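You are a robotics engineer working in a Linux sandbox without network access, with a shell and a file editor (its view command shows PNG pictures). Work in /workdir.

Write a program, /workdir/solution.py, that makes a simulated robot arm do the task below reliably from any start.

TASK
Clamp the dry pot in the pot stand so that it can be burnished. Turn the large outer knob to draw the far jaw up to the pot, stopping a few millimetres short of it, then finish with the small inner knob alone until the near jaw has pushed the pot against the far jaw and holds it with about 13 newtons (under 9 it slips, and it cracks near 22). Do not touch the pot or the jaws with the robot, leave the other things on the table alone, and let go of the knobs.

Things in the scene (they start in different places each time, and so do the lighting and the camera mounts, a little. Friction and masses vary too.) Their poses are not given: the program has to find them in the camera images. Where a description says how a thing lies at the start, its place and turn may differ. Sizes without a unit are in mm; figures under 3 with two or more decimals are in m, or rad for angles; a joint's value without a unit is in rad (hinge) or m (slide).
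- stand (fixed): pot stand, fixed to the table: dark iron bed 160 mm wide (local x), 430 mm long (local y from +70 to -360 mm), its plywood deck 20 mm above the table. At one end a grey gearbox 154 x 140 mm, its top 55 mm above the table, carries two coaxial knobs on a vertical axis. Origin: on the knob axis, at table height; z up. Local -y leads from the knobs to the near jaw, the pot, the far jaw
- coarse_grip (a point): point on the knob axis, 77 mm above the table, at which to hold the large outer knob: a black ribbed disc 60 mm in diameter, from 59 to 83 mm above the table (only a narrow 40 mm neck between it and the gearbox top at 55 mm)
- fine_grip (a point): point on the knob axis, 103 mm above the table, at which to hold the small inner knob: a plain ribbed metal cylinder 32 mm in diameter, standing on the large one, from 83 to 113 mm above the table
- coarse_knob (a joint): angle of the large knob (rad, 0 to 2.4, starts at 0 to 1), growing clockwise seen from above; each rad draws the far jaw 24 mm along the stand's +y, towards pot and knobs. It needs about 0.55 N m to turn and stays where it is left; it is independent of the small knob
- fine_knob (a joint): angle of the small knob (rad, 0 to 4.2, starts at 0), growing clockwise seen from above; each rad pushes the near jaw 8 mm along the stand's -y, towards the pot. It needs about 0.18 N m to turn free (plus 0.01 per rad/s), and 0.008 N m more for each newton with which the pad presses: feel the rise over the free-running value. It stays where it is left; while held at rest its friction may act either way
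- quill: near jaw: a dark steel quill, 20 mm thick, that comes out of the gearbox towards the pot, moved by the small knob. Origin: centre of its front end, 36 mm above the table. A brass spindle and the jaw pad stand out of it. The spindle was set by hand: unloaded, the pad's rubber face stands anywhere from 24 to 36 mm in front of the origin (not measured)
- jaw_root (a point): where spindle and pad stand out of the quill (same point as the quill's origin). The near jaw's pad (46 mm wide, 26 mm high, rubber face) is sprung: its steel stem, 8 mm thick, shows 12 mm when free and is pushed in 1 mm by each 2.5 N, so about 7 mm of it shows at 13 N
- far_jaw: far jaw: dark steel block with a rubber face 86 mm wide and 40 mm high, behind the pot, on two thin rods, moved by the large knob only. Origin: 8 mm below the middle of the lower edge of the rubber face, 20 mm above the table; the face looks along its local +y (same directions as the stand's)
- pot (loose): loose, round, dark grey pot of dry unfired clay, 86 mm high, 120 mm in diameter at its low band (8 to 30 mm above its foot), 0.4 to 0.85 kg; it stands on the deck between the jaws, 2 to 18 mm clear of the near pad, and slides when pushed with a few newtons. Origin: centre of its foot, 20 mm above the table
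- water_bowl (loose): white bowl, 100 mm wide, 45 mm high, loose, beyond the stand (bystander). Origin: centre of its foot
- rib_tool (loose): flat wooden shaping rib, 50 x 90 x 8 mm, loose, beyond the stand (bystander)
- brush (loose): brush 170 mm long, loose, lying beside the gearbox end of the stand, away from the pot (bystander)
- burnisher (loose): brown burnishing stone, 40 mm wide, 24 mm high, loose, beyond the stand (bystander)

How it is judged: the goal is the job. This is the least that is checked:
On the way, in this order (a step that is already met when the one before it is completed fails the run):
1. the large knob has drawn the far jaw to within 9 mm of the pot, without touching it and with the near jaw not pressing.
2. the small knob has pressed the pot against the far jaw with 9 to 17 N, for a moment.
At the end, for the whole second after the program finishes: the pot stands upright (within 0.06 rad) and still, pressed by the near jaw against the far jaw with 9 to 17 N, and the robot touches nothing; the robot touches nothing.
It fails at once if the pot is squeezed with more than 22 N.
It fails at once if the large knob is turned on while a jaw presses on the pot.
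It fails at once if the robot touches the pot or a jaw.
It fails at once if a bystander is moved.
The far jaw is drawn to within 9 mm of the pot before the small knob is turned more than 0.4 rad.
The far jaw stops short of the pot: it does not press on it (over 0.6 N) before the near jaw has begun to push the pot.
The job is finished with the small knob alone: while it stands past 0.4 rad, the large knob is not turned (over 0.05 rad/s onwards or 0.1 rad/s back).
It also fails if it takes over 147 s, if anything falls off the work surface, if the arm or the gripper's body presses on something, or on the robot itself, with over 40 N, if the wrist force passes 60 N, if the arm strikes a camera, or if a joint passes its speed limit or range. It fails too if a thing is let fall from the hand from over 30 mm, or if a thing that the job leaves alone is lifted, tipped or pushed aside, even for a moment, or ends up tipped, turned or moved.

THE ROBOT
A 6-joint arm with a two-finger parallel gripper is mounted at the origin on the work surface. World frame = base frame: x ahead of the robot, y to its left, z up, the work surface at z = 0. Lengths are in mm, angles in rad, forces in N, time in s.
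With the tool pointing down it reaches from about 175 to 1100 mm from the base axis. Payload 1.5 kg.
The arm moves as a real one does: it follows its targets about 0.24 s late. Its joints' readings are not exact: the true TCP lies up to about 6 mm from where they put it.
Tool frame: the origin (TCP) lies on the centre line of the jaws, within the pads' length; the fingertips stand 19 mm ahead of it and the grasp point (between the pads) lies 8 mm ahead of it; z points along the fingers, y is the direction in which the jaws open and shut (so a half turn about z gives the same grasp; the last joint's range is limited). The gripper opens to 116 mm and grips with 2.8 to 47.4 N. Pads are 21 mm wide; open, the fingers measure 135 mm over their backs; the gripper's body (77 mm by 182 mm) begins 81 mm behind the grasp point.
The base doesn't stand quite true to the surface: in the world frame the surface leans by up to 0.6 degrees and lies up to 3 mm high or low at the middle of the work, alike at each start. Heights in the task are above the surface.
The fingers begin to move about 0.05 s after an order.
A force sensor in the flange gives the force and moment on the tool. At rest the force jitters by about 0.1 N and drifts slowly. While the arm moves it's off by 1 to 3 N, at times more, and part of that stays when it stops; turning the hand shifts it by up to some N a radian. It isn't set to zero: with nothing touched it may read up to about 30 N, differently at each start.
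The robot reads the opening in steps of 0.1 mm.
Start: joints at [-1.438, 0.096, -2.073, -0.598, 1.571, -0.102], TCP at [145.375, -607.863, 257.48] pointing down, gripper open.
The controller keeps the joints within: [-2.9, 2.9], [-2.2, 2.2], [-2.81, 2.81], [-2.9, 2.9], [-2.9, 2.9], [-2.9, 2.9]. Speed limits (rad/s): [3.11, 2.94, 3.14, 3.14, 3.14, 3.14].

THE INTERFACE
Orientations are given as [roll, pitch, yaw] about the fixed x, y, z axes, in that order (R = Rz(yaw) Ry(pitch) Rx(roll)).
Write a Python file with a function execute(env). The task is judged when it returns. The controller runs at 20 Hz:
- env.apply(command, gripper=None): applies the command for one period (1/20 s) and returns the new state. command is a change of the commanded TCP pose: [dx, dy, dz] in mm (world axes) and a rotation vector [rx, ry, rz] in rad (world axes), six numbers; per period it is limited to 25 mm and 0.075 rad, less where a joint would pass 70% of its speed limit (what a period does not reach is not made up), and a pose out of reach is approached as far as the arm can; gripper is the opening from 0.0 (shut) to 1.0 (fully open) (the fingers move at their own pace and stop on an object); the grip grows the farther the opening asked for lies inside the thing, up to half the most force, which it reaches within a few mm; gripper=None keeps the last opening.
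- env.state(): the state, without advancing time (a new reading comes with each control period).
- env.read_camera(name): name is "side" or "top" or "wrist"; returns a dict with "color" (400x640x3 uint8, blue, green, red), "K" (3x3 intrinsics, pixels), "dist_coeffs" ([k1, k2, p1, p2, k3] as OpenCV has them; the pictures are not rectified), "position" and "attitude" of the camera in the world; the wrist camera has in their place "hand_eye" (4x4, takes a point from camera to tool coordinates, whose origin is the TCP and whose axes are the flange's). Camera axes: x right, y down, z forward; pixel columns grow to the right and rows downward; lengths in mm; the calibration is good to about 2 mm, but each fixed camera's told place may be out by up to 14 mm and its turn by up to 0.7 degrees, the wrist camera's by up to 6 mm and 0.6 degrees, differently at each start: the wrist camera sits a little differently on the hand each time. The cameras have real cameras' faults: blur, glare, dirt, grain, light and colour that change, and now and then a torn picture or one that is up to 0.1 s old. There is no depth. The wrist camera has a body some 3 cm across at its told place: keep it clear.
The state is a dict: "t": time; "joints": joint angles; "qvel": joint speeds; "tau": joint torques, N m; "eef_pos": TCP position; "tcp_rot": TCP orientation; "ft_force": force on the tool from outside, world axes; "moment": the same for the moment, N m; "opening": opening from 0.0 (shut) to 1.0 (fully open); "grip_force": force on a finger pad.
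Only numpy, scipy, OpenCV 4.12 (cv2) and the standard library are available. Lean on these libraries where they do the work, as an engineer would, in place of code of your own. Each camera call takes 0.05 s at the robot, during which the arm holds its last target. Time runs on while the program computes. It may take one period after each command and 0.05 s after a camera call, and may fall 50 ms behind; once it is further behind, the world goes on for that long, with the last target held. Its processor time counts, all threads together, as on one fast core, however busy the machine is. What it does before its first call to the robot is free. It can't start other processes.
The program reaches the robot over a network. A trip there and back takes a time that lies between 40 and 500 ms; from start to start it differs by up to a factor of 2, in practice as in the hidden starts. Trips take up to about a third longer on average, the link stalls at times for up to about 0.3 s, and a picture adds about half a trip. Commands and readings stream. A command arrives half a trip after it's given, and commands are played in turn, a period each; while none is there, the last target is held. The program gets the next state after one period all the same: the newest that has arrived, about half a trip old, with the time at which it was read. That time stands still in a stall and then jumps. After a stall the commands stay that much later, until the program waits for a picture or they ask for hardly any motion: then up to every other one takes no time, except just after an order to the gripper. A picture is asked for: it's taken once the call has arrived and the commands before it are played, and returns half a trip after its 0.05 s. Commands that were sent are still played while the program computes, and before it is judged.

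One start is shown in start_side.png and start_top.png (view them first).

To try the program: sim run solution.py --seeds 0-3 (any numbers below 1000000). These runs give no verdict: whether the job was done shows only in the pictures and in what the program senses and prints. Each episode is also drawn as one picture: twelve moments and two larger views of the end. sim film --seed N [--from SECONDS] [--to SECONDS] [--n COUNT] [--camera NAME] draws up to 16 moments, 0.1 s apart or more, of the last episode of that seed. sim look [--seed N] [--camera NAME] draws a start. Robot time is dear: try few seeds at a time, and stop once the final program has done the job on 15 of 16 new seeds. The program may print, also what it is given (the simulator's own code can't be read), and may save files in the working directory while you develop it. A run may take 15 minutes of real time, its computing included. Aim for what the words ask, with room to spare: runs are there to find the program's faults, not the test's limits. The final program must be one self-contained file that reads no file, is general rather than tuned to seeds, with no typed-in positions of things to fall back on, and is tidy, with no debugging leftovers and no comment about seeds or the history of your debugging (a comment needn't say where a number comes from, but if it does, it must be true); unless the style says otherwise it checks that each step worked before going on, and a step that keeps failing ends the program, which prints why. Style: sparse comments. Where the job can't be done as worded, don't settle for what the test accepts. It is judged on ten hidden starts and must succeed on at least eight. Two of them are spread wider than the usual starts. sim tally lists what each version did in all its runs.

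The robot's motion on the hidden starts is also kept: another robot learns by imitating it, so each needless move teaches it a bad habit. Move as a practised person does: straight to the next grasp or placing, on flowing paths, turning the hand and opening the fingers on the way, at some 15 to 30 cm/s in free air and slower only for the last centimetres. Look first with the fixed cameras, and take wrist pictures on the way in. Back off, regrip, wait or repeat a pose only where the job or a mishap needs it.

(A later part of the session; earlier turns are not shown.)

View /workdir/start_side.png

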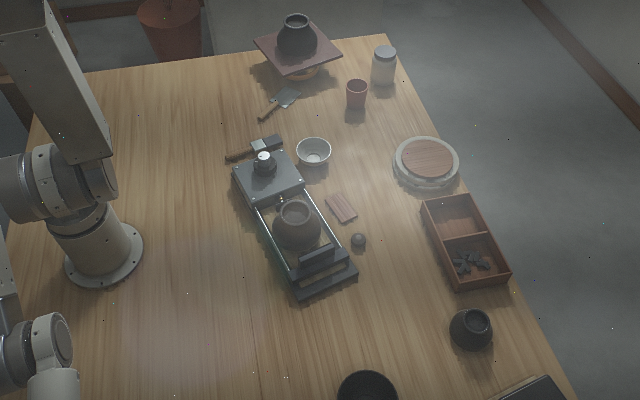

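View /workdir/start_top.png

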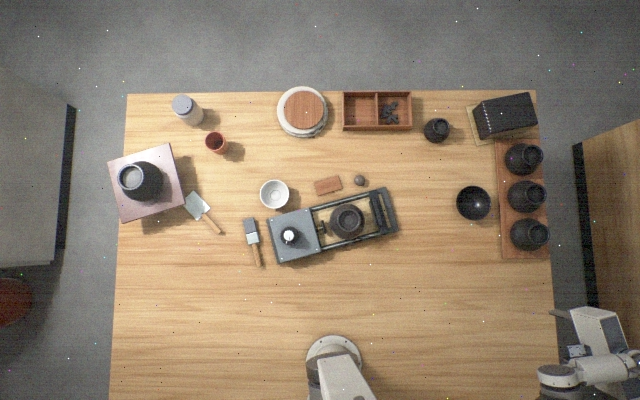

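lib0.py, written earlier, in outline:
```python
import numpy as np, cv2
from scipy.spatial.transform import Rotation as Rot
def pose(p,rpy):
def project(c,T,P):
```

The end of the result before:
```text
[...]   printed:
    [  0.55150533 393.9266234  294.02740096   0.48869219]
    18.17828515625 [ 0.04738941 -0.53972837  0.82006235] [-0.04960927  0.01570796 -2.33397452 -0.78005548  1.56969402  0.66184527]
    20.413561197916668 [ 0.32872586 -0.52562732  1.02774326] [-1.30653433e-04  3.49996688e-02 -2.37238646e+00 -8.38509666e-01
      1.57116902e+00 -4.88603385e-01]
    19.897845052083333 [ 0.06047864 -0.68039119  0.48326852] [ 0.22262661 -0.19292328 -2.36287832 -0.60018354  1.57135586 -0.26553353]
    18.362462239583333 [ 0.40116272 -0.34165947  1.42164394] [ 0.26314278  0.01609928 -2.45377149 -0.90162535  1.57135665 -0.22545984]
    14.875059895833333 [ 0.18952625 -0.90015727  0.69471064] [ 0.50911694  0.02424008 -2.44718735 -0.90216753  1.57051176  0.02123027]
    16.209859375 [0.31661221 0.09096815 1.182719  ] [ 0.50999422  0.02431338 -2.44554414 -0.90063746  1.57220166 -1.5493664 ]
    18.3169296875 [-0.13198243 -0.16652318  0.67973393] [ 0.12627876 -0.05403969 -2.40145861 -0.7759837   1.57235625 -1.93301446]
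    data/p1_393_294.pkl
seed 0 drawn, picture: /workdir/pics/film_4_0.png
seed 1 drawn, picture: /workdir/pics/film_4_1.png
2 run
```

```bash
cd /workdir; python3 -c "
import cv2,pickle,numpy as np
for f,g in [('461_65',1),('393_294',0)]:
  a=pickle.load(open(f'data/p1_{f}.pkl','rb'))
  ims=[c['color'] for c in a['wrist']]
  if not g: ims=[(np.clip(i/70.,0,1)**.6*255).astype('u1') for i in ims]
  ims+=[a['top'][1]['color'],a['side'][1]['color']]
  cv2.imwrite(f'/tmp/s{g}.png',np.vstack([np.hstack(ims[i:i+3]) for i in (0,3,6)]))"
```

View /tmp/s1.png

View /tmp/s0.png

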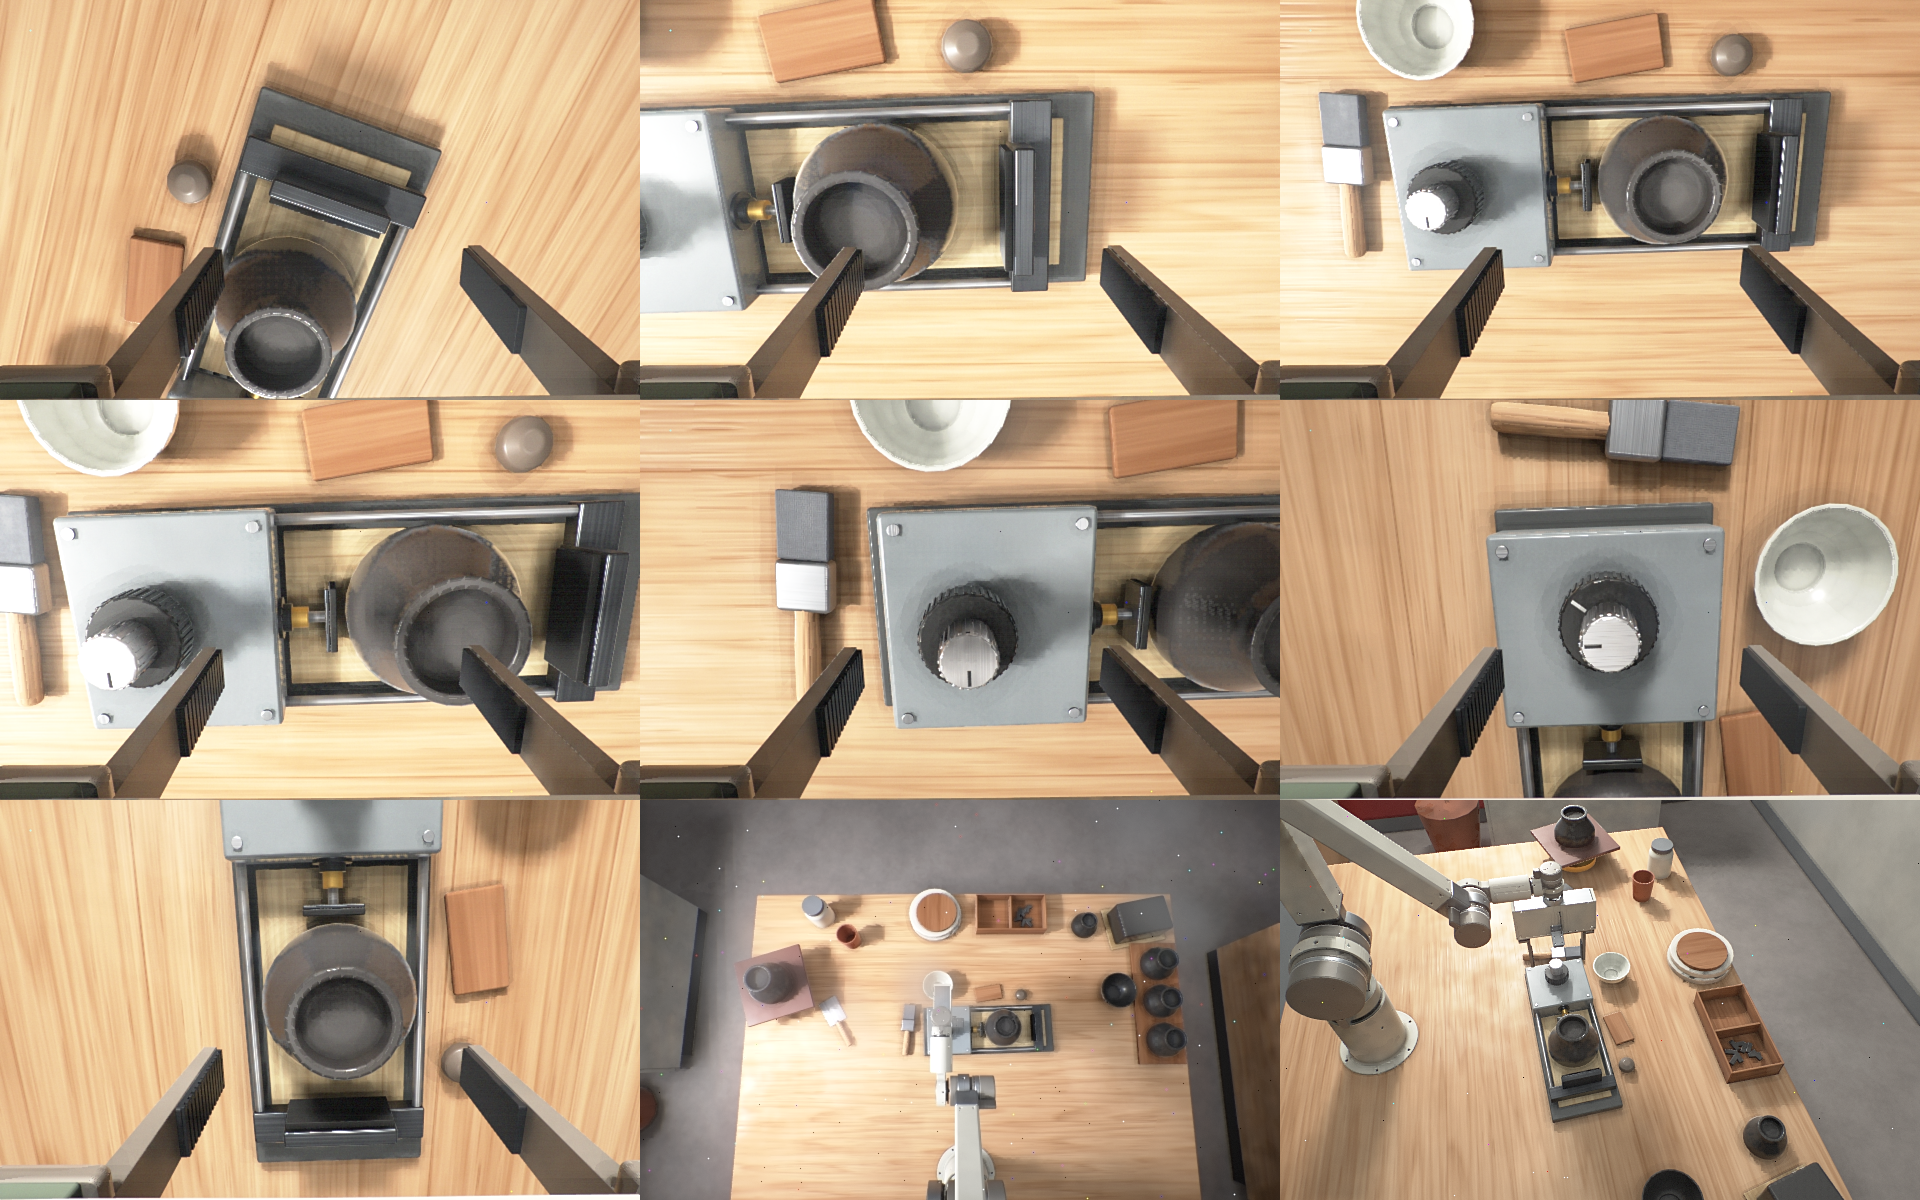

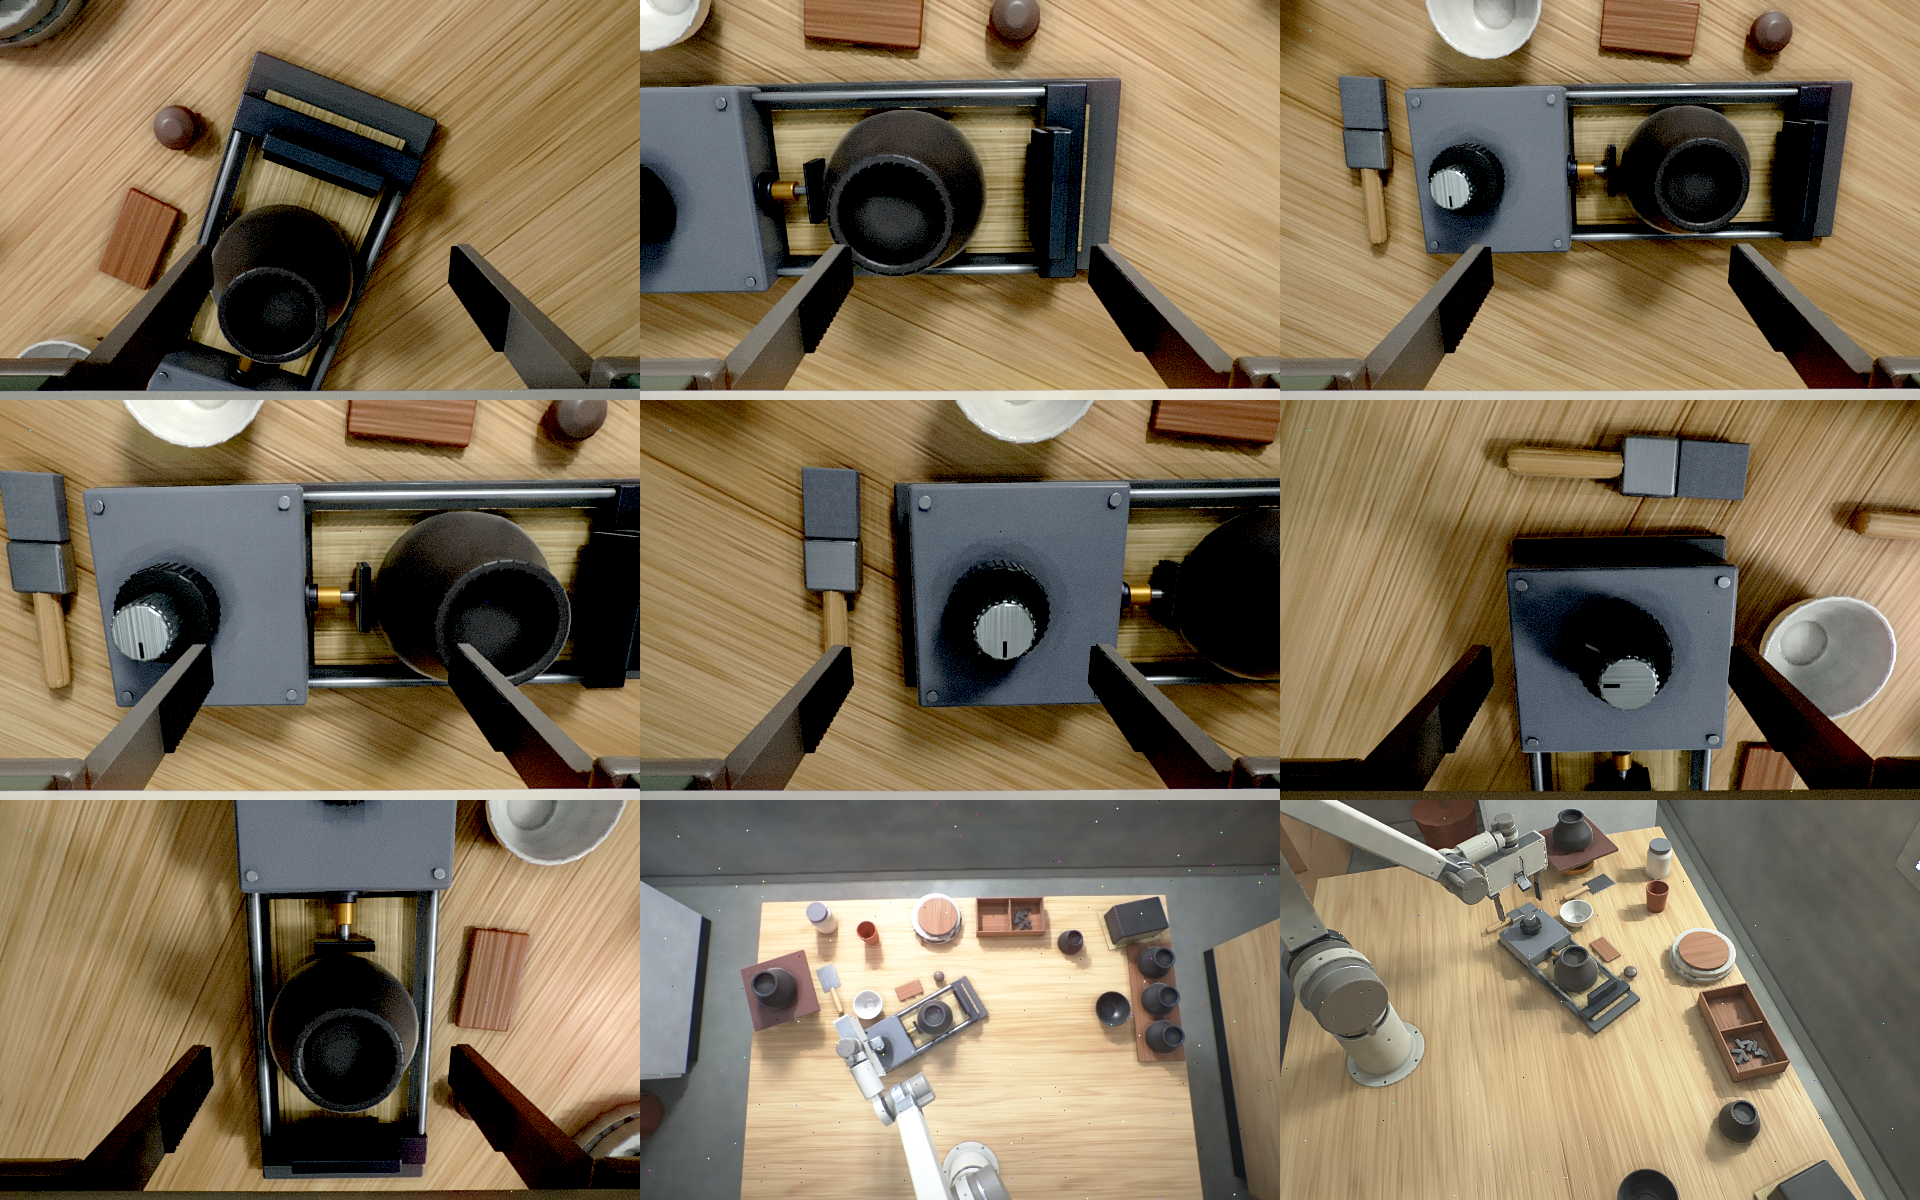

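```bash
cd /workdir; python3 -c "
import cv2,pickle,numpy as np
a=pickle.load(open(f'data/p1_461_65.pkl','rb'))
G=lambda i:((i/255.)**.7*255).astype('u1')
R=lambda i,f:cv2.resize(G(i),None,fx=f,fy=f,interpolation=cv2.INTER_CUBIC)
cv2.imwrite('/tmp/a.png',R(a['wrist'][1]['color'][70:320,60:480],4))
cv2.imwrite('/tmp/b.png',R(a['wrist'][3]['color'][70:350,30:640],3))
cv2.imwrite('/tmp/c.png',R(a['wrist'][0]['color'][70:400,160:460],4))"
```

View /tmp/a.png

View /tmp/b.png

View /tmp/c.png

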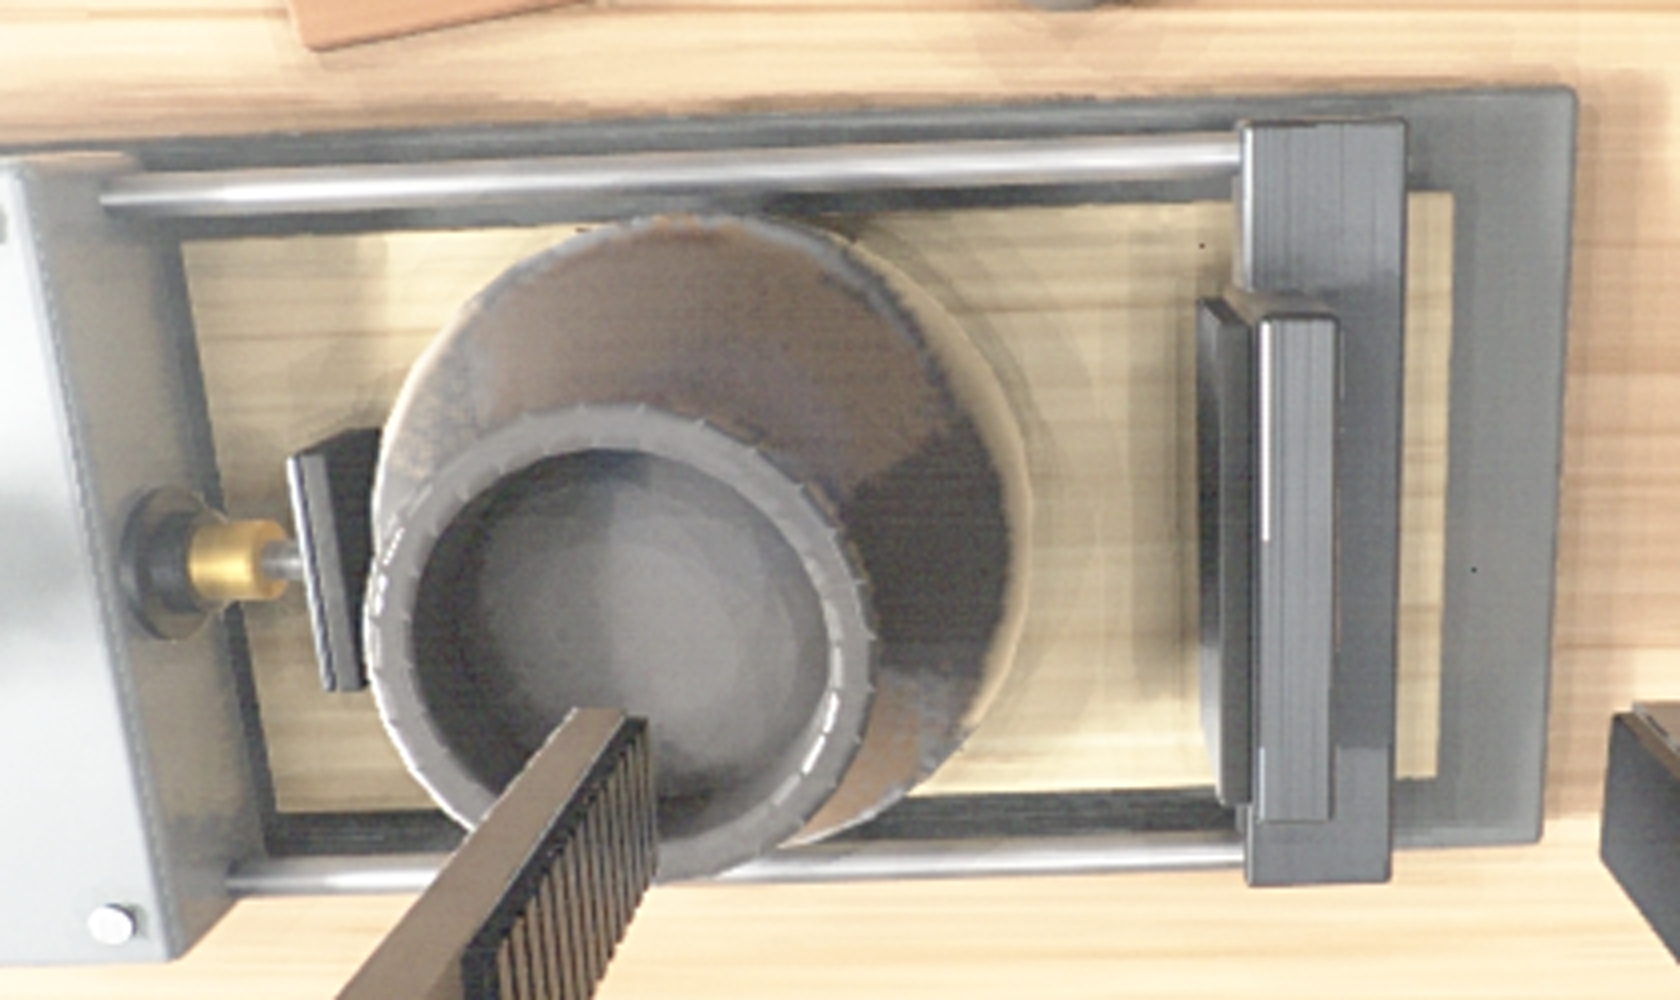

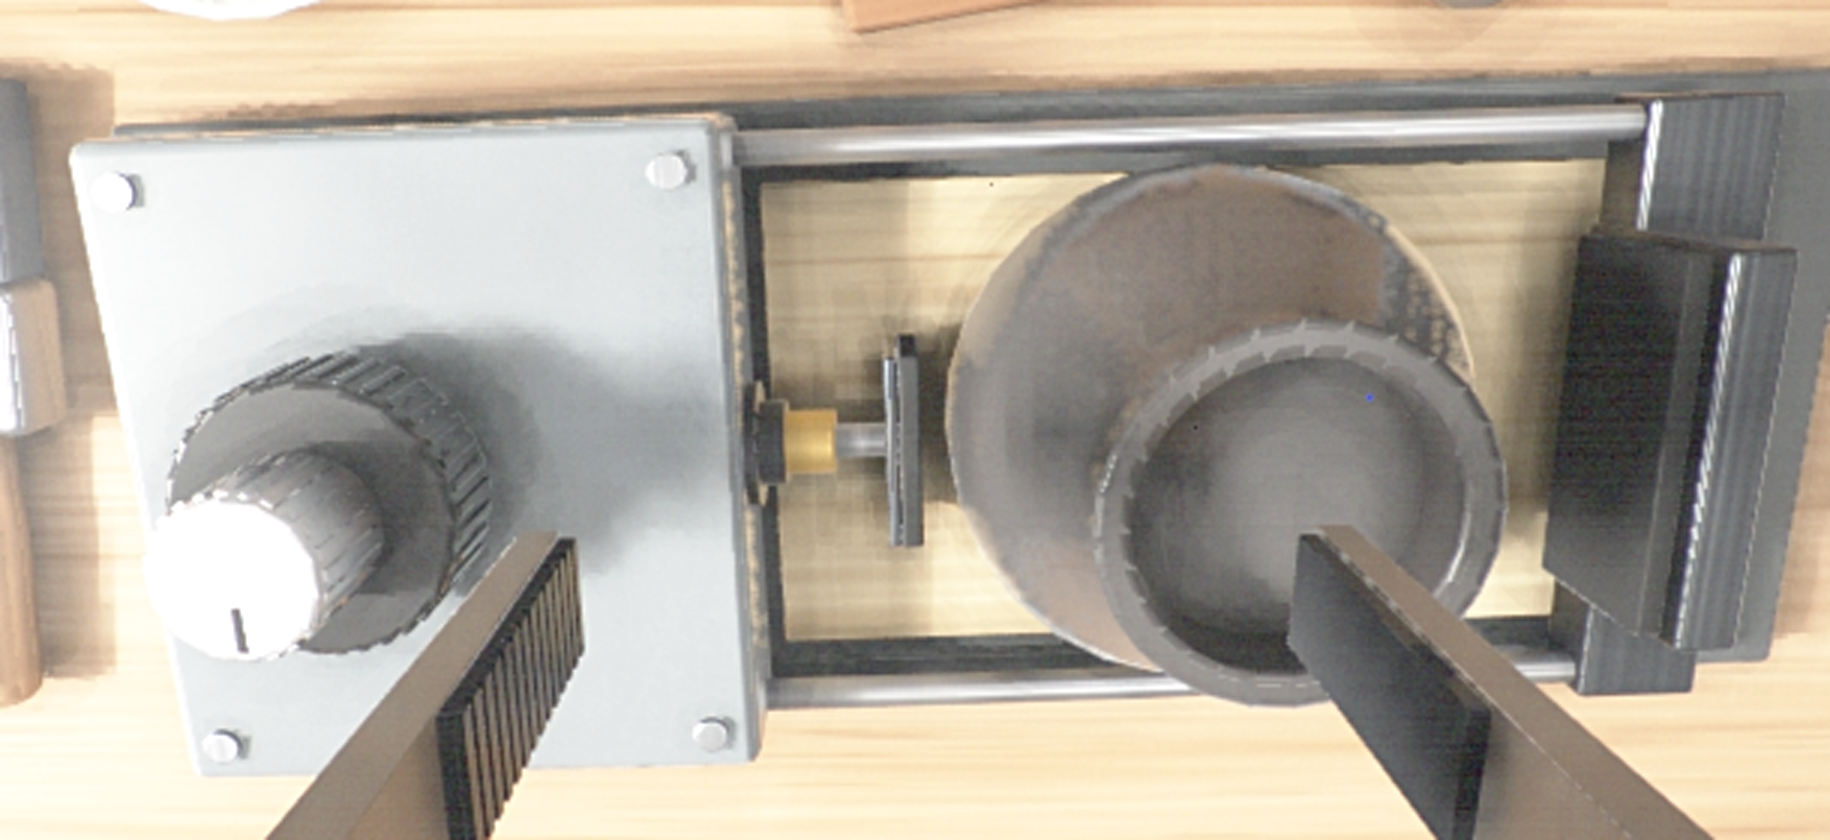

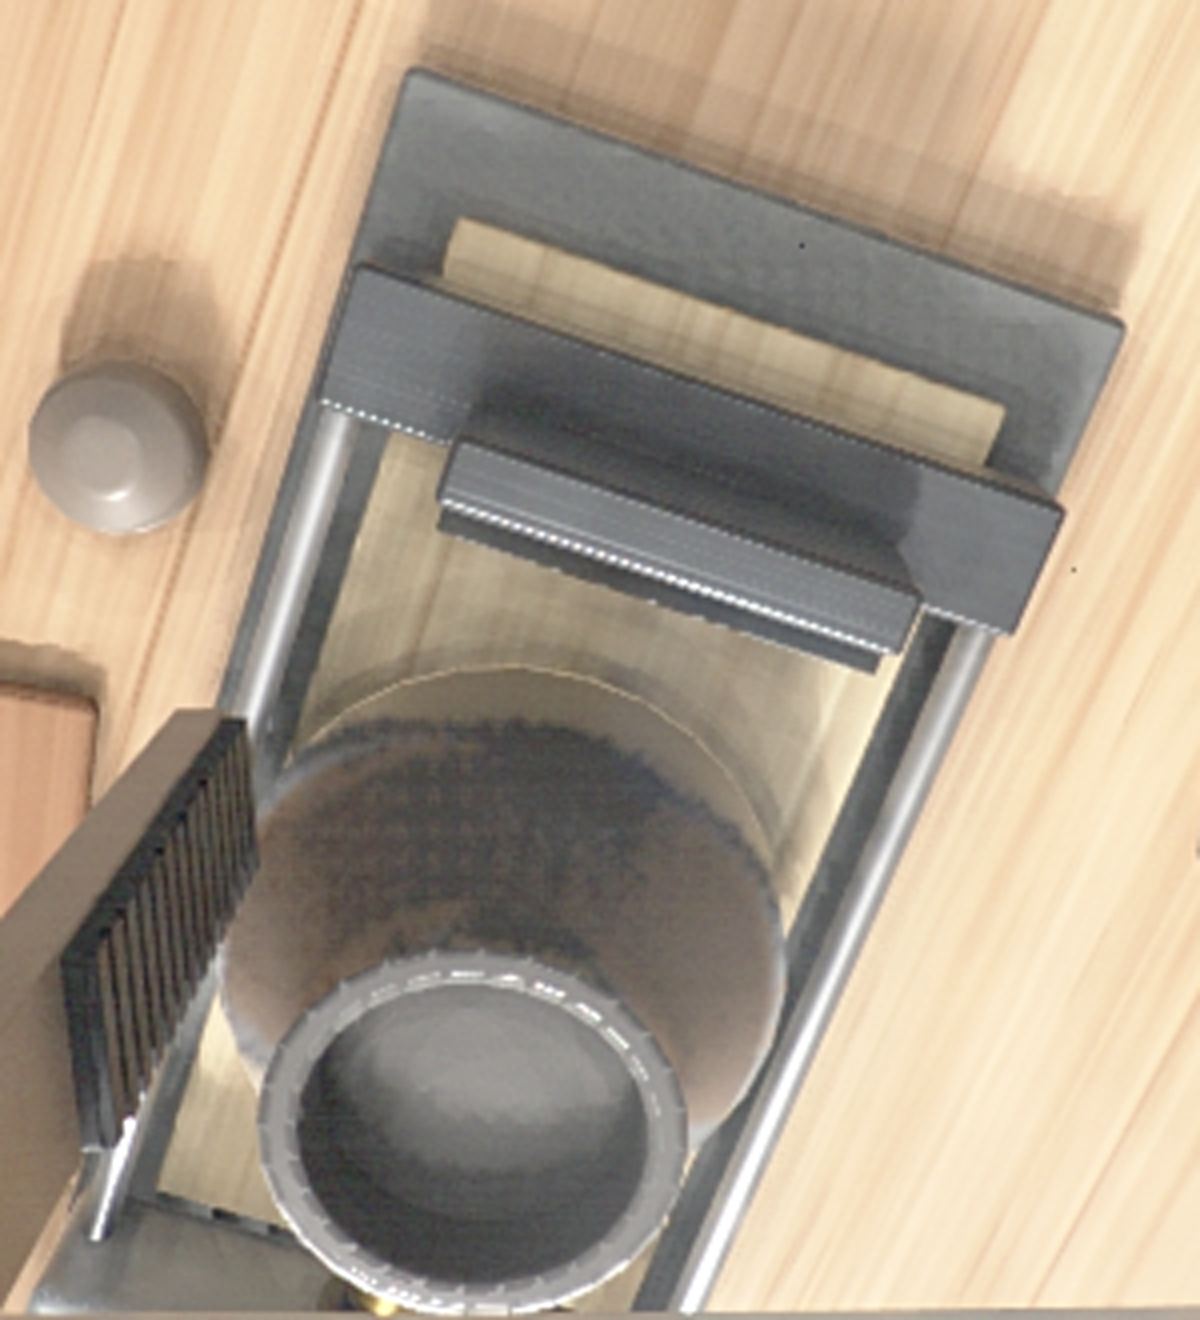

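```bash
cd /workdir; cat > ba.py <<'E'
from lib0 import *
import pickle
from scipy.optimize import least_squares
a=pickle.load(open('data/p1_461_65.pkl','rb'))
D=dict(zb=18,dx=60,dy0=-85,dy1=-335,cx=78,cf=-300,cb=-325,cz=40,px=45,pf=-300,pb=-312,pz=75,J=-295,gy0=60,sx=66,sy0=50,sy1=-70,sz=57)
obs={(1,60,70,4):"80,-360,zb 1577 90;-80,-360,zb 1540 842;dx,dy1,20 1455 192;-dx,dy1,20 1437 777;dx,dy0,20 182 243;-dx,dy0,20 277 812;cx,cf,cz 1243 122;cx,cb,cz 1408 120;-cx,cf,cz 1248 885;-cx,cb,cz 1390 882;px,pf,pz 1260 318;px,pb,pz 1338 317;-px,pf,pz 1260 820;-px,pb,pz 1330 820;43,J,68 1222 325;43,J,28 1199 298;-43,J,68 1223 803;-sx,sy1,sz 111 924;-77,gy0-140,55 168 960",
(3,30,70,3):"77,gy0,55 70 147;77,gy0-140,55 722 120;-77,gy0,55 200 776;-77,gy0-140,55 752 760;sx,sy0,sz 115 190;sx,sy1,sz 666 171;-sx,sy0,sz 220 746;-sx,sy1,sz 710 733;dx,dy0,20 760 182;-dx,dy0,20 786 640;cx,cf,cz 1648 97;cx,cb,cz 1783 95;-cx,cf,cz 1578 693;-cx,cb,cz 1692 691;px,pf,pz 1728 252;px,pb,pz 1796 250;-px,pf,pz 1674 648;-px,pb,pz 1735 648;43,J,28 1581 236;-43,J,28 1543 568;-80,-360,zb 1768 659;0,0,113 232 578",
(0,160,70,4):"80,-360,zb 410 68;-80,-360,zb 1126 322;dx,dy1,20 458 218;-dx,dy1,20 1005 407;dx,dy0,20 158 1195;cx,cb,cz 358 266;cx,cf,cz 320 403;-cx,cb,cz 1064 510;-cx,cf,cz 1014 636;px,pb,pz 460 440;px,pf,pz 440 498;-px,pb,pz 920 597;-px,pf,pz 895 655;43,J,68 438 531;-43,J,68 876 673",
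(4,0,0,1):"sx,sy0,sz 253 130;sx,sy1,sz 442 123;-sx,sy0,sz 268 318;-sx,sy1,sz 435 314;0,0,113 328 260",
(5,0,0,1):"sx,sy0,sz 429 145;-sx,sy0,sz 221 152;-sx,sy1,sz 238 317;sx,sy1,sz 424 314;0,0,113 329 243"}
def dT(v):
    T=np.eye(4);T[:3,:3]=Rot.from_rotvec(v[3:]).as_matrix();T[:3,3]=v[:3];return T
def res(x):
    d=dict(zip(D,x));x=x[len(D):];S=pose([462,65,0],[0,0,0])@dT(x[:6]);r=[]
    for k,((i,x0,y0,f),o) in enumerate(obs.items()):
        c=a['wrist'][i];e=x[12+6*k:18+6*k]
        T=np.linalg.inv(S)@pose(c['s']['eef_pos'],c['s']['tcp_rot'])@dT(e)@c['hand_eye']@dT(x[6:12])
        for it in o.split(';'):
            P,u,v=it.split();r+=list(project(c,T,np.array(eval(P,d),float))-[x0+(int(u)+.5)/f-.5,y0+(int(v)+.5)/f-.5])
        r+=list(e/np.r_[[1.5]*3,[.003]*3]*.4)
    return np.r_[r,x[6:12]/np.r_[[4]*3,[.007]*3]*.4]
s=least_squares(res,np.r_[list(D.values()),np.zeros(42)],x_scale='jac')
np.set_printoptions(precision=3,suppress=True)
print({k:round(float(v),1) for k,v in zip(D,s.x)});print(s.x[len(D):].reshape(-1,6));print(s.fun.std(),abs(s.fun).max())
E
python3 ba.py
```

```text
{'zb': 11.5, 'dx': 60.2, 'dy0': -89.4, 'dy1': -335.4, 'cx': 74.4, 'cf': -293.2, 'cb': -322.3, 'cz': 36.8, 'px': 43.9, 'pf': -291.4, 'pb': -304.0, 'pz': 72.0, 'J': -285.7, 'gy0': 55.5, 'sx': 66.8, 'sy0': 45.5, 'sy1': -74.2, 'sz': 57.8}
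[[-4.318  3.252  0.498 -0.012 -0.006  0.032]
 [-1.684 -0.431 -0.157  0.013  0.003  0.003]
 [-0.433 -0.36   1.231 -0.006  0.001 -0.003]
 [ 0.758  0.86  -1.044  0.002 -0.001  0.001]
 [-0.289 -0.537  0.503 -0.001  0.     0.002]
 [-0.271  0.26  -0.169  0.002  0.001  0.002]
 [ 0.298 -0.449 -0.521  0.001  0.    -0.001]]
0.6387808277282233 3.004427869036533
```

```bash
cd /workdir; cat > vis.py <<'E'
import cv2
import numpy as np
from scipy.spatial.transform import Rotation

POT_X, POT_Y, JAW, PAD = range(4)
D = dict(zb=12, dx=60, dy0=-90, dy1=-335, gy0=55, gy1=-85, gx=77, cx=75, cf=7, cb=36, cz=37, cl=22, px=44, pf=6, pb=18, pz=72,
         ro=39, ri=32, rb=60, rl=60, kf=16, kc=30, sx=67, sy0=45, sy1=-75, sz=58, sr=4.3, padt=8, rf=0)


def pose(position, rpy):
    T = np.eye(4)
    T[:3, :3] = Rotation.from_euler("xyz", rpy).as_matrix()
    T[:3, 3] = position
    return T


def nudge(v, pivot):
    T = np.eye(4)
    T[:3, :3] = cv2.Rodrigues(np.array(v[3:6], float))[0]
    T[:3, 3] = v[:3] + pivot - T[:3, :3] @ pivot
    return T


def project(shot, camera, points):
    q = (points - camera[:3, 3]) @ camera[:3, :3]
    x, y = q[..., 0] / q[..., 2], q[..., 1] / q[..., 2]
    k1, k2, p1, p2, k3 = shot["dist_coeffs"]
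    r = np.minimum(x * x + y * y, 1.5)
    f = 1 + r * (k1 + r * (k2 + r * k3))
    K = shot["K"]
    return np.stack([K[0, 0] * (x * f + 2 * p1 * x * y + p2 * (r + 2 * x * x)) + K[0, 2],
                     K[1, 1] * (y * f + p1 * (r + 2 * y * y) + 2 * p2 * x * y) + K[1, 2]], -1)


class Edges:
    """Points on a model's edges. sign: +1 if the picture is brighter to the right of the tangent, -1 if darker, 0 if either."""

    def __init__(self, spacing):
        self.spacing, self.rows = spacing, []

    def add(self, points, tangents, part, sign):
        n = len(points)
        self.rows.append(np.c_[points, tangents, np.full(n, part), np.full(n, sign)])

    def line(self, a, b, part, sign=0):
        a, b = np.array(a, float), np.array(b, float)
        length = np.linalg.norm(b - a)
        n = max(2, int(length / self.spacing))
        u = (2 + (length - 4) * (np.arange(n) + 0.5) / n) / length
        self.add(a + u[:, None] * (b - a), np.tile((b - a) / length, (n, 1)), part, sign)

    def circle(self, x, y, z, r, part, sign=0, facing=None):
        a = np.linspace(0, 2 * np.pi, max(8, int(2 * np.pi * r / self.spacing)), endpoint=False)
        c, s = np.cos(a), np.sin(a)
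        if facing is not None:
            eye, wanted = facing
            keep = ((eye[0] - x) * c + (eye[1] - y) * s > r) == wanted
            c, s = c[keep], s[keep]
        self.add(np.c_[x + r * c, y + r * s, z + 0 * c], np.c_[-s, c, 0 * c], part, sign)

    def box(self, box, eye, part, signs, creases=True, feet=True):
        half, y0, y1, z0, z1 = box
        corners = [(-half, y0), (half, y0), (half, y1), (-half, y1)]
        seen = [eye[1] < y0, eye[0] > half, eye[1] > y1, eye[0] < -half]
        for i in range(4):
            a, b = corners[i], corners[(i + 1) % 4]
            if signs[i] is None:
                continue
            if not seen[i]:
                self.line((*a, z1), (*b, z1), part, signs[i])
                continue
            if feet:
                self.line((*a, z0), (*b, z0), part, signs[i])
            if creases:
                self.line((*a, z1), (*b, z1), part)

    def array(self):
        return np.vstack(self.rows)


FIXED, ON_POT, ON_JAW, ON_PAD = range(4)


def unhidden(points, eye, boxes, discs):
    ray = eye - points
    ray /= np.linalg.norm(ray, axis=1, keepdims=True)
    clear = np.ones(len(points), bool)
    for cx, (half, y0, y1, z0, z1) in boxes:
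        a = (np.array([cx - half + 0.3, y0 + 0.3, z0]) - points) / (ray + 1e-9)
        b = (np.array([cx + half - 0.3, y1 - 0.3, z1 - 0.3]) - points) / (ray + 1e-9)
        clear &= np.maximum(np.minimum(a, b).max(1), 0) >= np.maximum(a, b).min(1)
    for x, y, z, r in discs:
        t = (z - points[:, 2]) / ray[:, 2]
        clear &= (t < 1) | (np.hypot(points[:, 0] + t * ray[:, 0] - x, points[:, 1] + t * ray[:, 1] - y) > r)
    return clear


def stand_edges(eye, scene, close):
    d = D
    px, py, jaw, pad = scene
    bed, deck, gearbox = (80, -360, 70, 0, d['zb']), (d['dx'], d['dy1'], d['dy0'], d['zb'], 20), (d['gx'], d['gy1'], d['gy0'], 12, 55)
    rubber = (43, jaw - d['pf'], jaw-d['rf'], 28, 68)
    plate = (d['px'], jaw - d['pb'], jaw - d['pf'], d['cz'], d['pz'])
    bar = (d['cx'], jaw - d['cb'], jaw - d['cf'], d['cl'], d['cz'])
    near = (23, pad, pad + d['padt'], 23, 49)
    e = Edges(4.0 if close else 5.0)
    e.box(bed, eye, FIXED, (1, 1, 1, 1), creases=False)
    e.box(deck, eye, FIXED, (-1, -1, -1, -1), creases=False)
    e.box(gearbox, eye, FIXED, (0, 0, 0, 0), feet=False)
    e.circle(0, 0, 113, d['kf'], FIXED)
    e.circle(0, 0, 83, d['kc'], FIXED, 1, (eye, False))
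    e.circle(px, py, 106, d['ro'], ON_POT)
    e.circle(px, py, 106, d['ri'], ON_POT, 1)
    e.circle(px, py, 50, d['rb'], ON_POT, 1, (eye, False))
    e.circle(px, py, 28, d['rl'], ON_POT, 1, (eye, True))
    e.box(rubber, eye, ON_JAW, (None, None, 1, None), creases=close)
    e.box(plate, eye, ON_JAW, (0, None, 0, None), feet=False)
    e.box(bar, eye, ON_JAW, (0, None, 0, None))
    if close:
        e.box(near, eye, ON_PAD, (1, 1, 1, 1), creases=False)
        for x in (-d['sx'], d['sx']):
            for y in (d['sy0'], d['sy1']):
                e.circle(x, y, d['sz'], d['sr'], FIXED)
    edges = e.array()
    rod = (5, jaw - 8, -85, 24, 34)
    boxes = [(0, b) for b in (deck, gearbox, rubber, plate, bar, near, (10, pad + 9, -85, 26, 46))] + [(68, rod), (-68, rod)]
    discs = [(px, py, z, r) for z, r in ((28, 60), (39, 60), (50, 60), (65, 55), (80, 48), (93, 41), (106, 39))]
    discs += [(0, 0, z, 30) for z in (59, 71, 83)] + [(0, 0, z, 16) for z in (93, 103, 113)]
    return edges[unhidden(edges[:, :3], eye, boxes, discs)]


def shifted(edges, change):
    moves = np.zeros((4, 3))
    moves[ON_POT, :2] = change[POT_X], change[POT_Y]
    moves[ON_JAW, 1], moves[ON_PAD, 1] = change[JAW], change[PAD]
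    return edges[:, :3] + moves[edges[:, 6].astype(int)]


class Picture:
    def __init__(self, shot, mask=None):
        self.shot = shot
        grey = shot["color"].astype(np.float32) @ np.float32([0.2, 0.4, 0.4])
        smooth = cv2.GaussianBlur(grey, (0, 0), 0.7)
        self.gradient = np.dstack([cv2.Scharr(smooth, cv2.CV_32F, 1, 0), cv2.Scharr(smooth, cv2.CV_32F, 0, 1)]) / 32
        self.level = cv2.blur(grey, (9, 9)) + 0.15 * grey.mean() + 1
        self.mask = np.zeros(grey.shape, np.uint8)
        self.mask[4:-4, 4:-4] = 1

    def place(self, camera, edges):
        uv = project(self.shot, camera, edges[:, :3])
        t = project(self.shot, camera, edges[:, :3] + edges[:, 3:6]) - uv
        normal = np.c_[-t[:, 1], t[:, 0]] / np.linalg.norm(t, axis=1, keepdims=True)
        return uv, normal

    def sample(self, image, uv):
        return cv2.remap(image, uv.astype(np.float32), None, cv2.INTER_LINEAR)

    def slope(self, uv, normal):
        g = self.sample(self.gradient, uv)
        return g[..., 0] * normal[:, :1] + g[..., 1] * normal[:, 1:]

    def score(self, uv, normal, sign):
        """Edge evidence for each hypothesis; uv is points x hypotheses x 2."""
        s = self.slope(uv, normal) / (self.sample(self.level, uv) + 1e-3) * self.sample(self.mask, uv)
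        s = np.where(sign[:, None] == 0, 0.7 * abs(s), s * sign[:, None])
        return (s / (abs(s) + 0.1)).mean(0)

    def match(self, uv, normal, sign, reach):
        """Offset along the normal to the likeliest edge, its weight and its polarity."""
        steps = np.arange(-np.ceil(2 * reach) - 1, np.ceil(2 * reach) + 1.1, 0.5)
        at = uv[:, None] + steps[:, None] * normal[:, None]
        along = normal[:, None, ::-1] * [1.2, -1.2]
        slope = (self.slope(at, normal) + self.slope(at + along, normal) + self.slope(at - along, normal)) / 3
        s = np.where(sign[:, None] == 0, abs(slope), slope * sign[:, None])
        a, b, c = s[:, :-2], s[:, 1:-1], s[:, 2:]
        peaks = np.where((b > a) & (b >= c) & (b > 0), b, 0)
        k = (peaks * np.exp(-0.5 * (steps[1:-1] / reach) ** 2)).argmax(1)
        i = np.arange(len(k))
        offset = steps[k + 1] + np.clip(0.25 * (a - c)[i, k] / np.minimum((a - 2 * b + c)[i, k], -1e-6), -0.25, 0.25)
        strength = peaks[i, k] / (self.sample(self.level, uv[:, None])[:, 0] + 1e-3)
        weight = strength ** 2 / (strength ** 2 + 0.04 ** 2) * self.sample(self.mask, uv[:, None])[:, 0]
        return offset, weight, np.sign(slope[i, k + 1])

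    def search_shift(self, camera, edges, radius, stride):
        uv, normal = self.place(camera, edges)
        a = np.arange(-radius, radius + 0.1, stride)
        grid = np.stack(np.meshgrid(a, a), -1).reshape(-1, 2)
        scores = self.score(uv[:, None].astype(np.float32) + grid.astype(np.float32), normal.astype(np.float32), edges[:, 7].astype(np.float32))
        return scores.max(), grid[scores.argmax()]

    def search_part(self, camera, edges, moves):
        _, normal = self.place(camera, edges)
        uv = project(self.shot, camera, edges[:, None, :3] + moves)
        return moves[self.score(uv, normal, edges[:, 7]).argmax()]

    def refine(self, camera, edges, pivot, sigma, reaches, start=(0, 0)):
        """Robust fit of the camera pose (6), the movable parts (4) and the glow of bright areas (1)."""
        sigma = np.r_[sigma, 0.4]
        x = np.zeros(11)

        def image(x):
            return project(self.shot, nudge(x, pivot) @ camera, shifted(edges, x[6:]))

        uv, normal = self.place(camera, edges)
        J = np.stack([((image(h) - uv) * normal).sum(1) / h.sum() for h in np.diag(sigma * 0.01)], 1)
        guess = uv + start
        for reach in reaches:
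            offset, weight, polarity = self.match(guess, normal, edges[:, 7], reach)
            J[:, 10] = -polarity
            target = offset + ((guess - image(x)) * normal).sum(1) + J[:, :10] @ x[:10]
            miss = offset
            for scale in (2 * reach, reach, max(reach / 2, 0.6)):
                w = weight / (1 + (miss / scale) ** 2) ** 2 / 1.5 ** 2
                x = np.linalg.solve(J.T @ (J * w[:, None]) + np.diag(sigma ** -2), J.T @ (w * target))
                miss = target - J @ x
            guess = image(x)
        self.dbg = (edges, guess, normal, miss, weight, x, J)
        seen = self.sample(self.mask, guess[:, None])[:, 0] > 0
        agree = weight * (abs(miss) < 1)
        support = np.array([agree[edges[:, 6] == p].sum() / max((seen & (edges[:, 6] == p)).sum(), 10) for p in range(4)])
        return nudge(x, pivot) @ camera, x[6:10], support


def grid_moves(xs, ys):
    return np.array([(x, y, 0) for x in xs for y in ys], float)


def fit_stand(picture, camera, scene, close, turns, radius, known):
    pivot = np.array([0, -140.0, 30])
    scene = np.array(scene, float)
    edges = stand_edges(camera[:3, 3], scene, close)
    frame = edges[(edges[:, 6] == FIXED) | known][::2]
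    tries = [nudge([0, 0, 0, 0, 0, a], pivot) @ camera for a in turns]
    found = [picture.search_shift(c, frame, radius, 2 if close else 1) for c in tries]
    best = int(np.argmax([f[0] for f in found]))
    loose = [30, 30, 6, 0.012, 0.012, 0.05]
    camera, _, _ = picture.refine(tries[best], edges[edges[:, 6] == FIXED], pivot, loose + [1] * 4, (4, 3, 2) if close else (2, 1.5, 1), found[best][1])
    span = 8 if known else 32
    searches = [(ON_POT, POT_Y, np.arange(-6, 6.1, 1.5), span), (ON_JAW, JAW, [0], span)]
    for part, index, xs, span in searches + [(ON_PAD, PAD, [0], 10)] * close:
        edges = stand_edges(camera[:3, 3], scene, close)
        move = picture.search_part(camera, edges[edges[:, 6] == part], grid_moves(xs, np.arange(-span, span + 0.1, 1)))
        scene[POT_X] += move[0]
        scene[index] += move[1]
    edges = stand_edges(camera[:3, 3], scene, close)
    camera, change, support = picture.refine(camera, edges, pivot, loose + [5] * 4, (1.5, 1.2, 1))
    return camera, scene + change, support


def mask_hand(picture, hand_eye):
    picture.mask[345:] = 0
    for side in (-1, 1):
        corners = np.array([(x, side * y, z) for x in (-14, 14) for y, z in ((54, 22), (68, 22), (54, -70), (80, -70))], float)
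        cv2.fillConvexPoly(picture.mask, cv2.convexHull(project(picture.shot, hand_eye, corners).astype(np.int32)), 0)


def draw(picture, f=3, crop=None):
    edges, uv, normal, miss, weight, x, J = picture.dbg
    im = picture.shot['color'].astype(float)
    im = (np.clip(im / np.percentile(im, 98), 0, 1) ** .6 * 255).astype('u1')
    im = cv2.resize(im, None, fx=f, fy=f, interpolation=cv2.INTER_CUBIC)
    for p, m, w in zip(uv, miss, weight):
        cv2.circle(im, tuple(((p + .5) * f - .5).round().astype(int)), 1 if f < 4 else 2, (255, 0, 0) if w < .3 else (0, 255, 0) if abs(m) < 1 else (0, 0, 255), -1)
    if crop:
        c = ((uv.min(0) + uv.max(0)) / 2 * f).astype(int); im = cv2.getRectSubPix(im, (crop[0] * f, crop[1] * f), (float(c[0]), float(c[1])))
    return im
E
cat > t1.py <<'E'
from vis import *
import pickle,glob,time
np.set_printoptions(precision=2,suppress=True,linewidth=200)
for f in sorted(glob.glob('data/p1_*')):
    a=pickle.load(open(f,'rb'));_,x,y,yaw=a['b'];S=pose([x,y,0],[0,0,yaw]);ims=[];fx=[]
    for n in ['top','side']:
      for c in a[n]:
        t=time.process_time();p=Picture(c);T=pose(c['position'],c['attitude'])
        cam,sc,sup=fit_stand(p,np.linalg.inv(S)@T,[0,-188,-295,-120],False,[-.06,-.03,0,.03,.06],14,False)
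        S2=T@np.linalg.inv(cam);print(n,S2[:3,3],Rotation.from_matrix(S2[:3,:3]).as_euler('xyz',degrees=True),sc,round(sc[1]-60-sc[2],1),sup,p.dbg[5][10].round(2),round(time.process_time()-t,2))
        fx.append(draw(p,6,(160,160)))
        if n=='top' and c is a[n][0]: S=S2;sc0=sc
    sc0[3]=sc0[1]+70
    for c in a['wrist']:
        t=time.process_time();p=Picture(c);mask_hand(p,c['hand_eye']);T=pose(c['s']['eef_pos'],c['s']['tcp_rot'])@c['hand_eye']
        cam,sc,sup=fit_stand(p,np.linalg.inv(S)@T,sc0,True,[-.02,0,.02],40,True)
        S2=T@np.linalg.inv(cam);print('wrist',S2[:3,3],Rotation.from_matrix(S2[:3,:3]).as_euler('xyz',degrees=True),sc,round(sc[1]-60-sc[2],1),sup,p.dbg[5][10].round(2),round(time.process_time()-t,2))
        ims.append(draw(p))
    cv2.imwrite('/tmp/%s_w.png'%f[8:11],np.vstack([ims[3][150:1000],ims[1][150:1000]]));cv2.imwrite('/tmp/%s_f.png'%f[8:11],np.hstack([fx[0],fx[2]]))
E
OMP_NUM_THREADS=1 python3 t1.py
```

View /tmp/461_w.png

View /tmp/461_f.png

```text
top [397.89 296.31   0.24] [ 0.69  1.1  27.02] [   4.08 -193.87 -288.2  -120.  ] 34.3 [0.6  0.52 0.66 0.  ] -0.07 0.07
top [390.8  292.22   1.36] [ 0.99  0.81 28.89] [   6.62 -193.32 -287.82 -120.  ] 34.5 [0.53 0.53 0.68 0.  ] -0.11 0.07
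side [412.95 279.97 -16.35] [-0.19  1.17 28.44] [   0.45 -194.18 -290.86 -120.  ] 36.7 [0.8  0.65 0.74 0.  ] -0.04 0.05
side [412.92 279.66 -16.25] [-0.25  1.11 28.43] [   0.78 -194.28 -290.85 -120.  ] 36.6 [0.75 0.64 0.74 0.  ] -0.03 0.05
Traceback (most recent call last):
  File "/workdir/t1.py", line 16, in <module>
    cam,sc,sup=fit_stand(p,np.linalg.inv(S)@T,sc0,True,[-.02,0,.02],40,True)
               ~~~~~~~~~^^^^^^^^^^^^^^^^^^^^^^^^^^^^^^^^^^^^^^^^^^^^^^^^^^^^
  File "/workdir/vis.py", line 242, in fit_stand
    move = picture.search_part(camera, edges[edges[:, 6] == part], grid_moves(xs, np.arange(-span, span + 0.1, 1)))
  File "/workdir/vis.py", line 194, in search_part
    return moves[self.score(uv, normal, edges[:, 7]).argmax()]
                 ~~~~~~~~~~^^^^^^^^^^^^^^^^^^^^^^^^^
  File "/workdir/vis.py", line 164, in score
    s = self.slope(uv, normal) / (self.sample(self.level, uv) + 1e-3) * self.sample(self.mask, uv)
        ~~~~~~~~~~^^^^^^^^^^^^
  File "/workdir/vis.py", line 159, in slope
    g = self.sample(self.gradient, uv)
  File "/workdir/vis.py", line 156, in sample
    return cv2.remap(image, uv.astype(np.float32), None, cv2.INTER_LINEAR)
           ~~~~~~~~~^^^^^^^^^^^^^^^^^^^^^^^^^^^^^^^^^^^^^^^^^^^^^^^^^^^^^^
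cv2.error: OpenCV(4.12.0) /io/opencv/modules/imgproc/src/imgwarp.cpp:1703: error: (-215:Assertion failed) !_map1.empty() in function 'remap'
```

```text
The path /tmp/461_w.png does not exist. Please provide a valid path.
```

```text
The path /tmp/461_f.png does not exist. Please provide a valid path.
```

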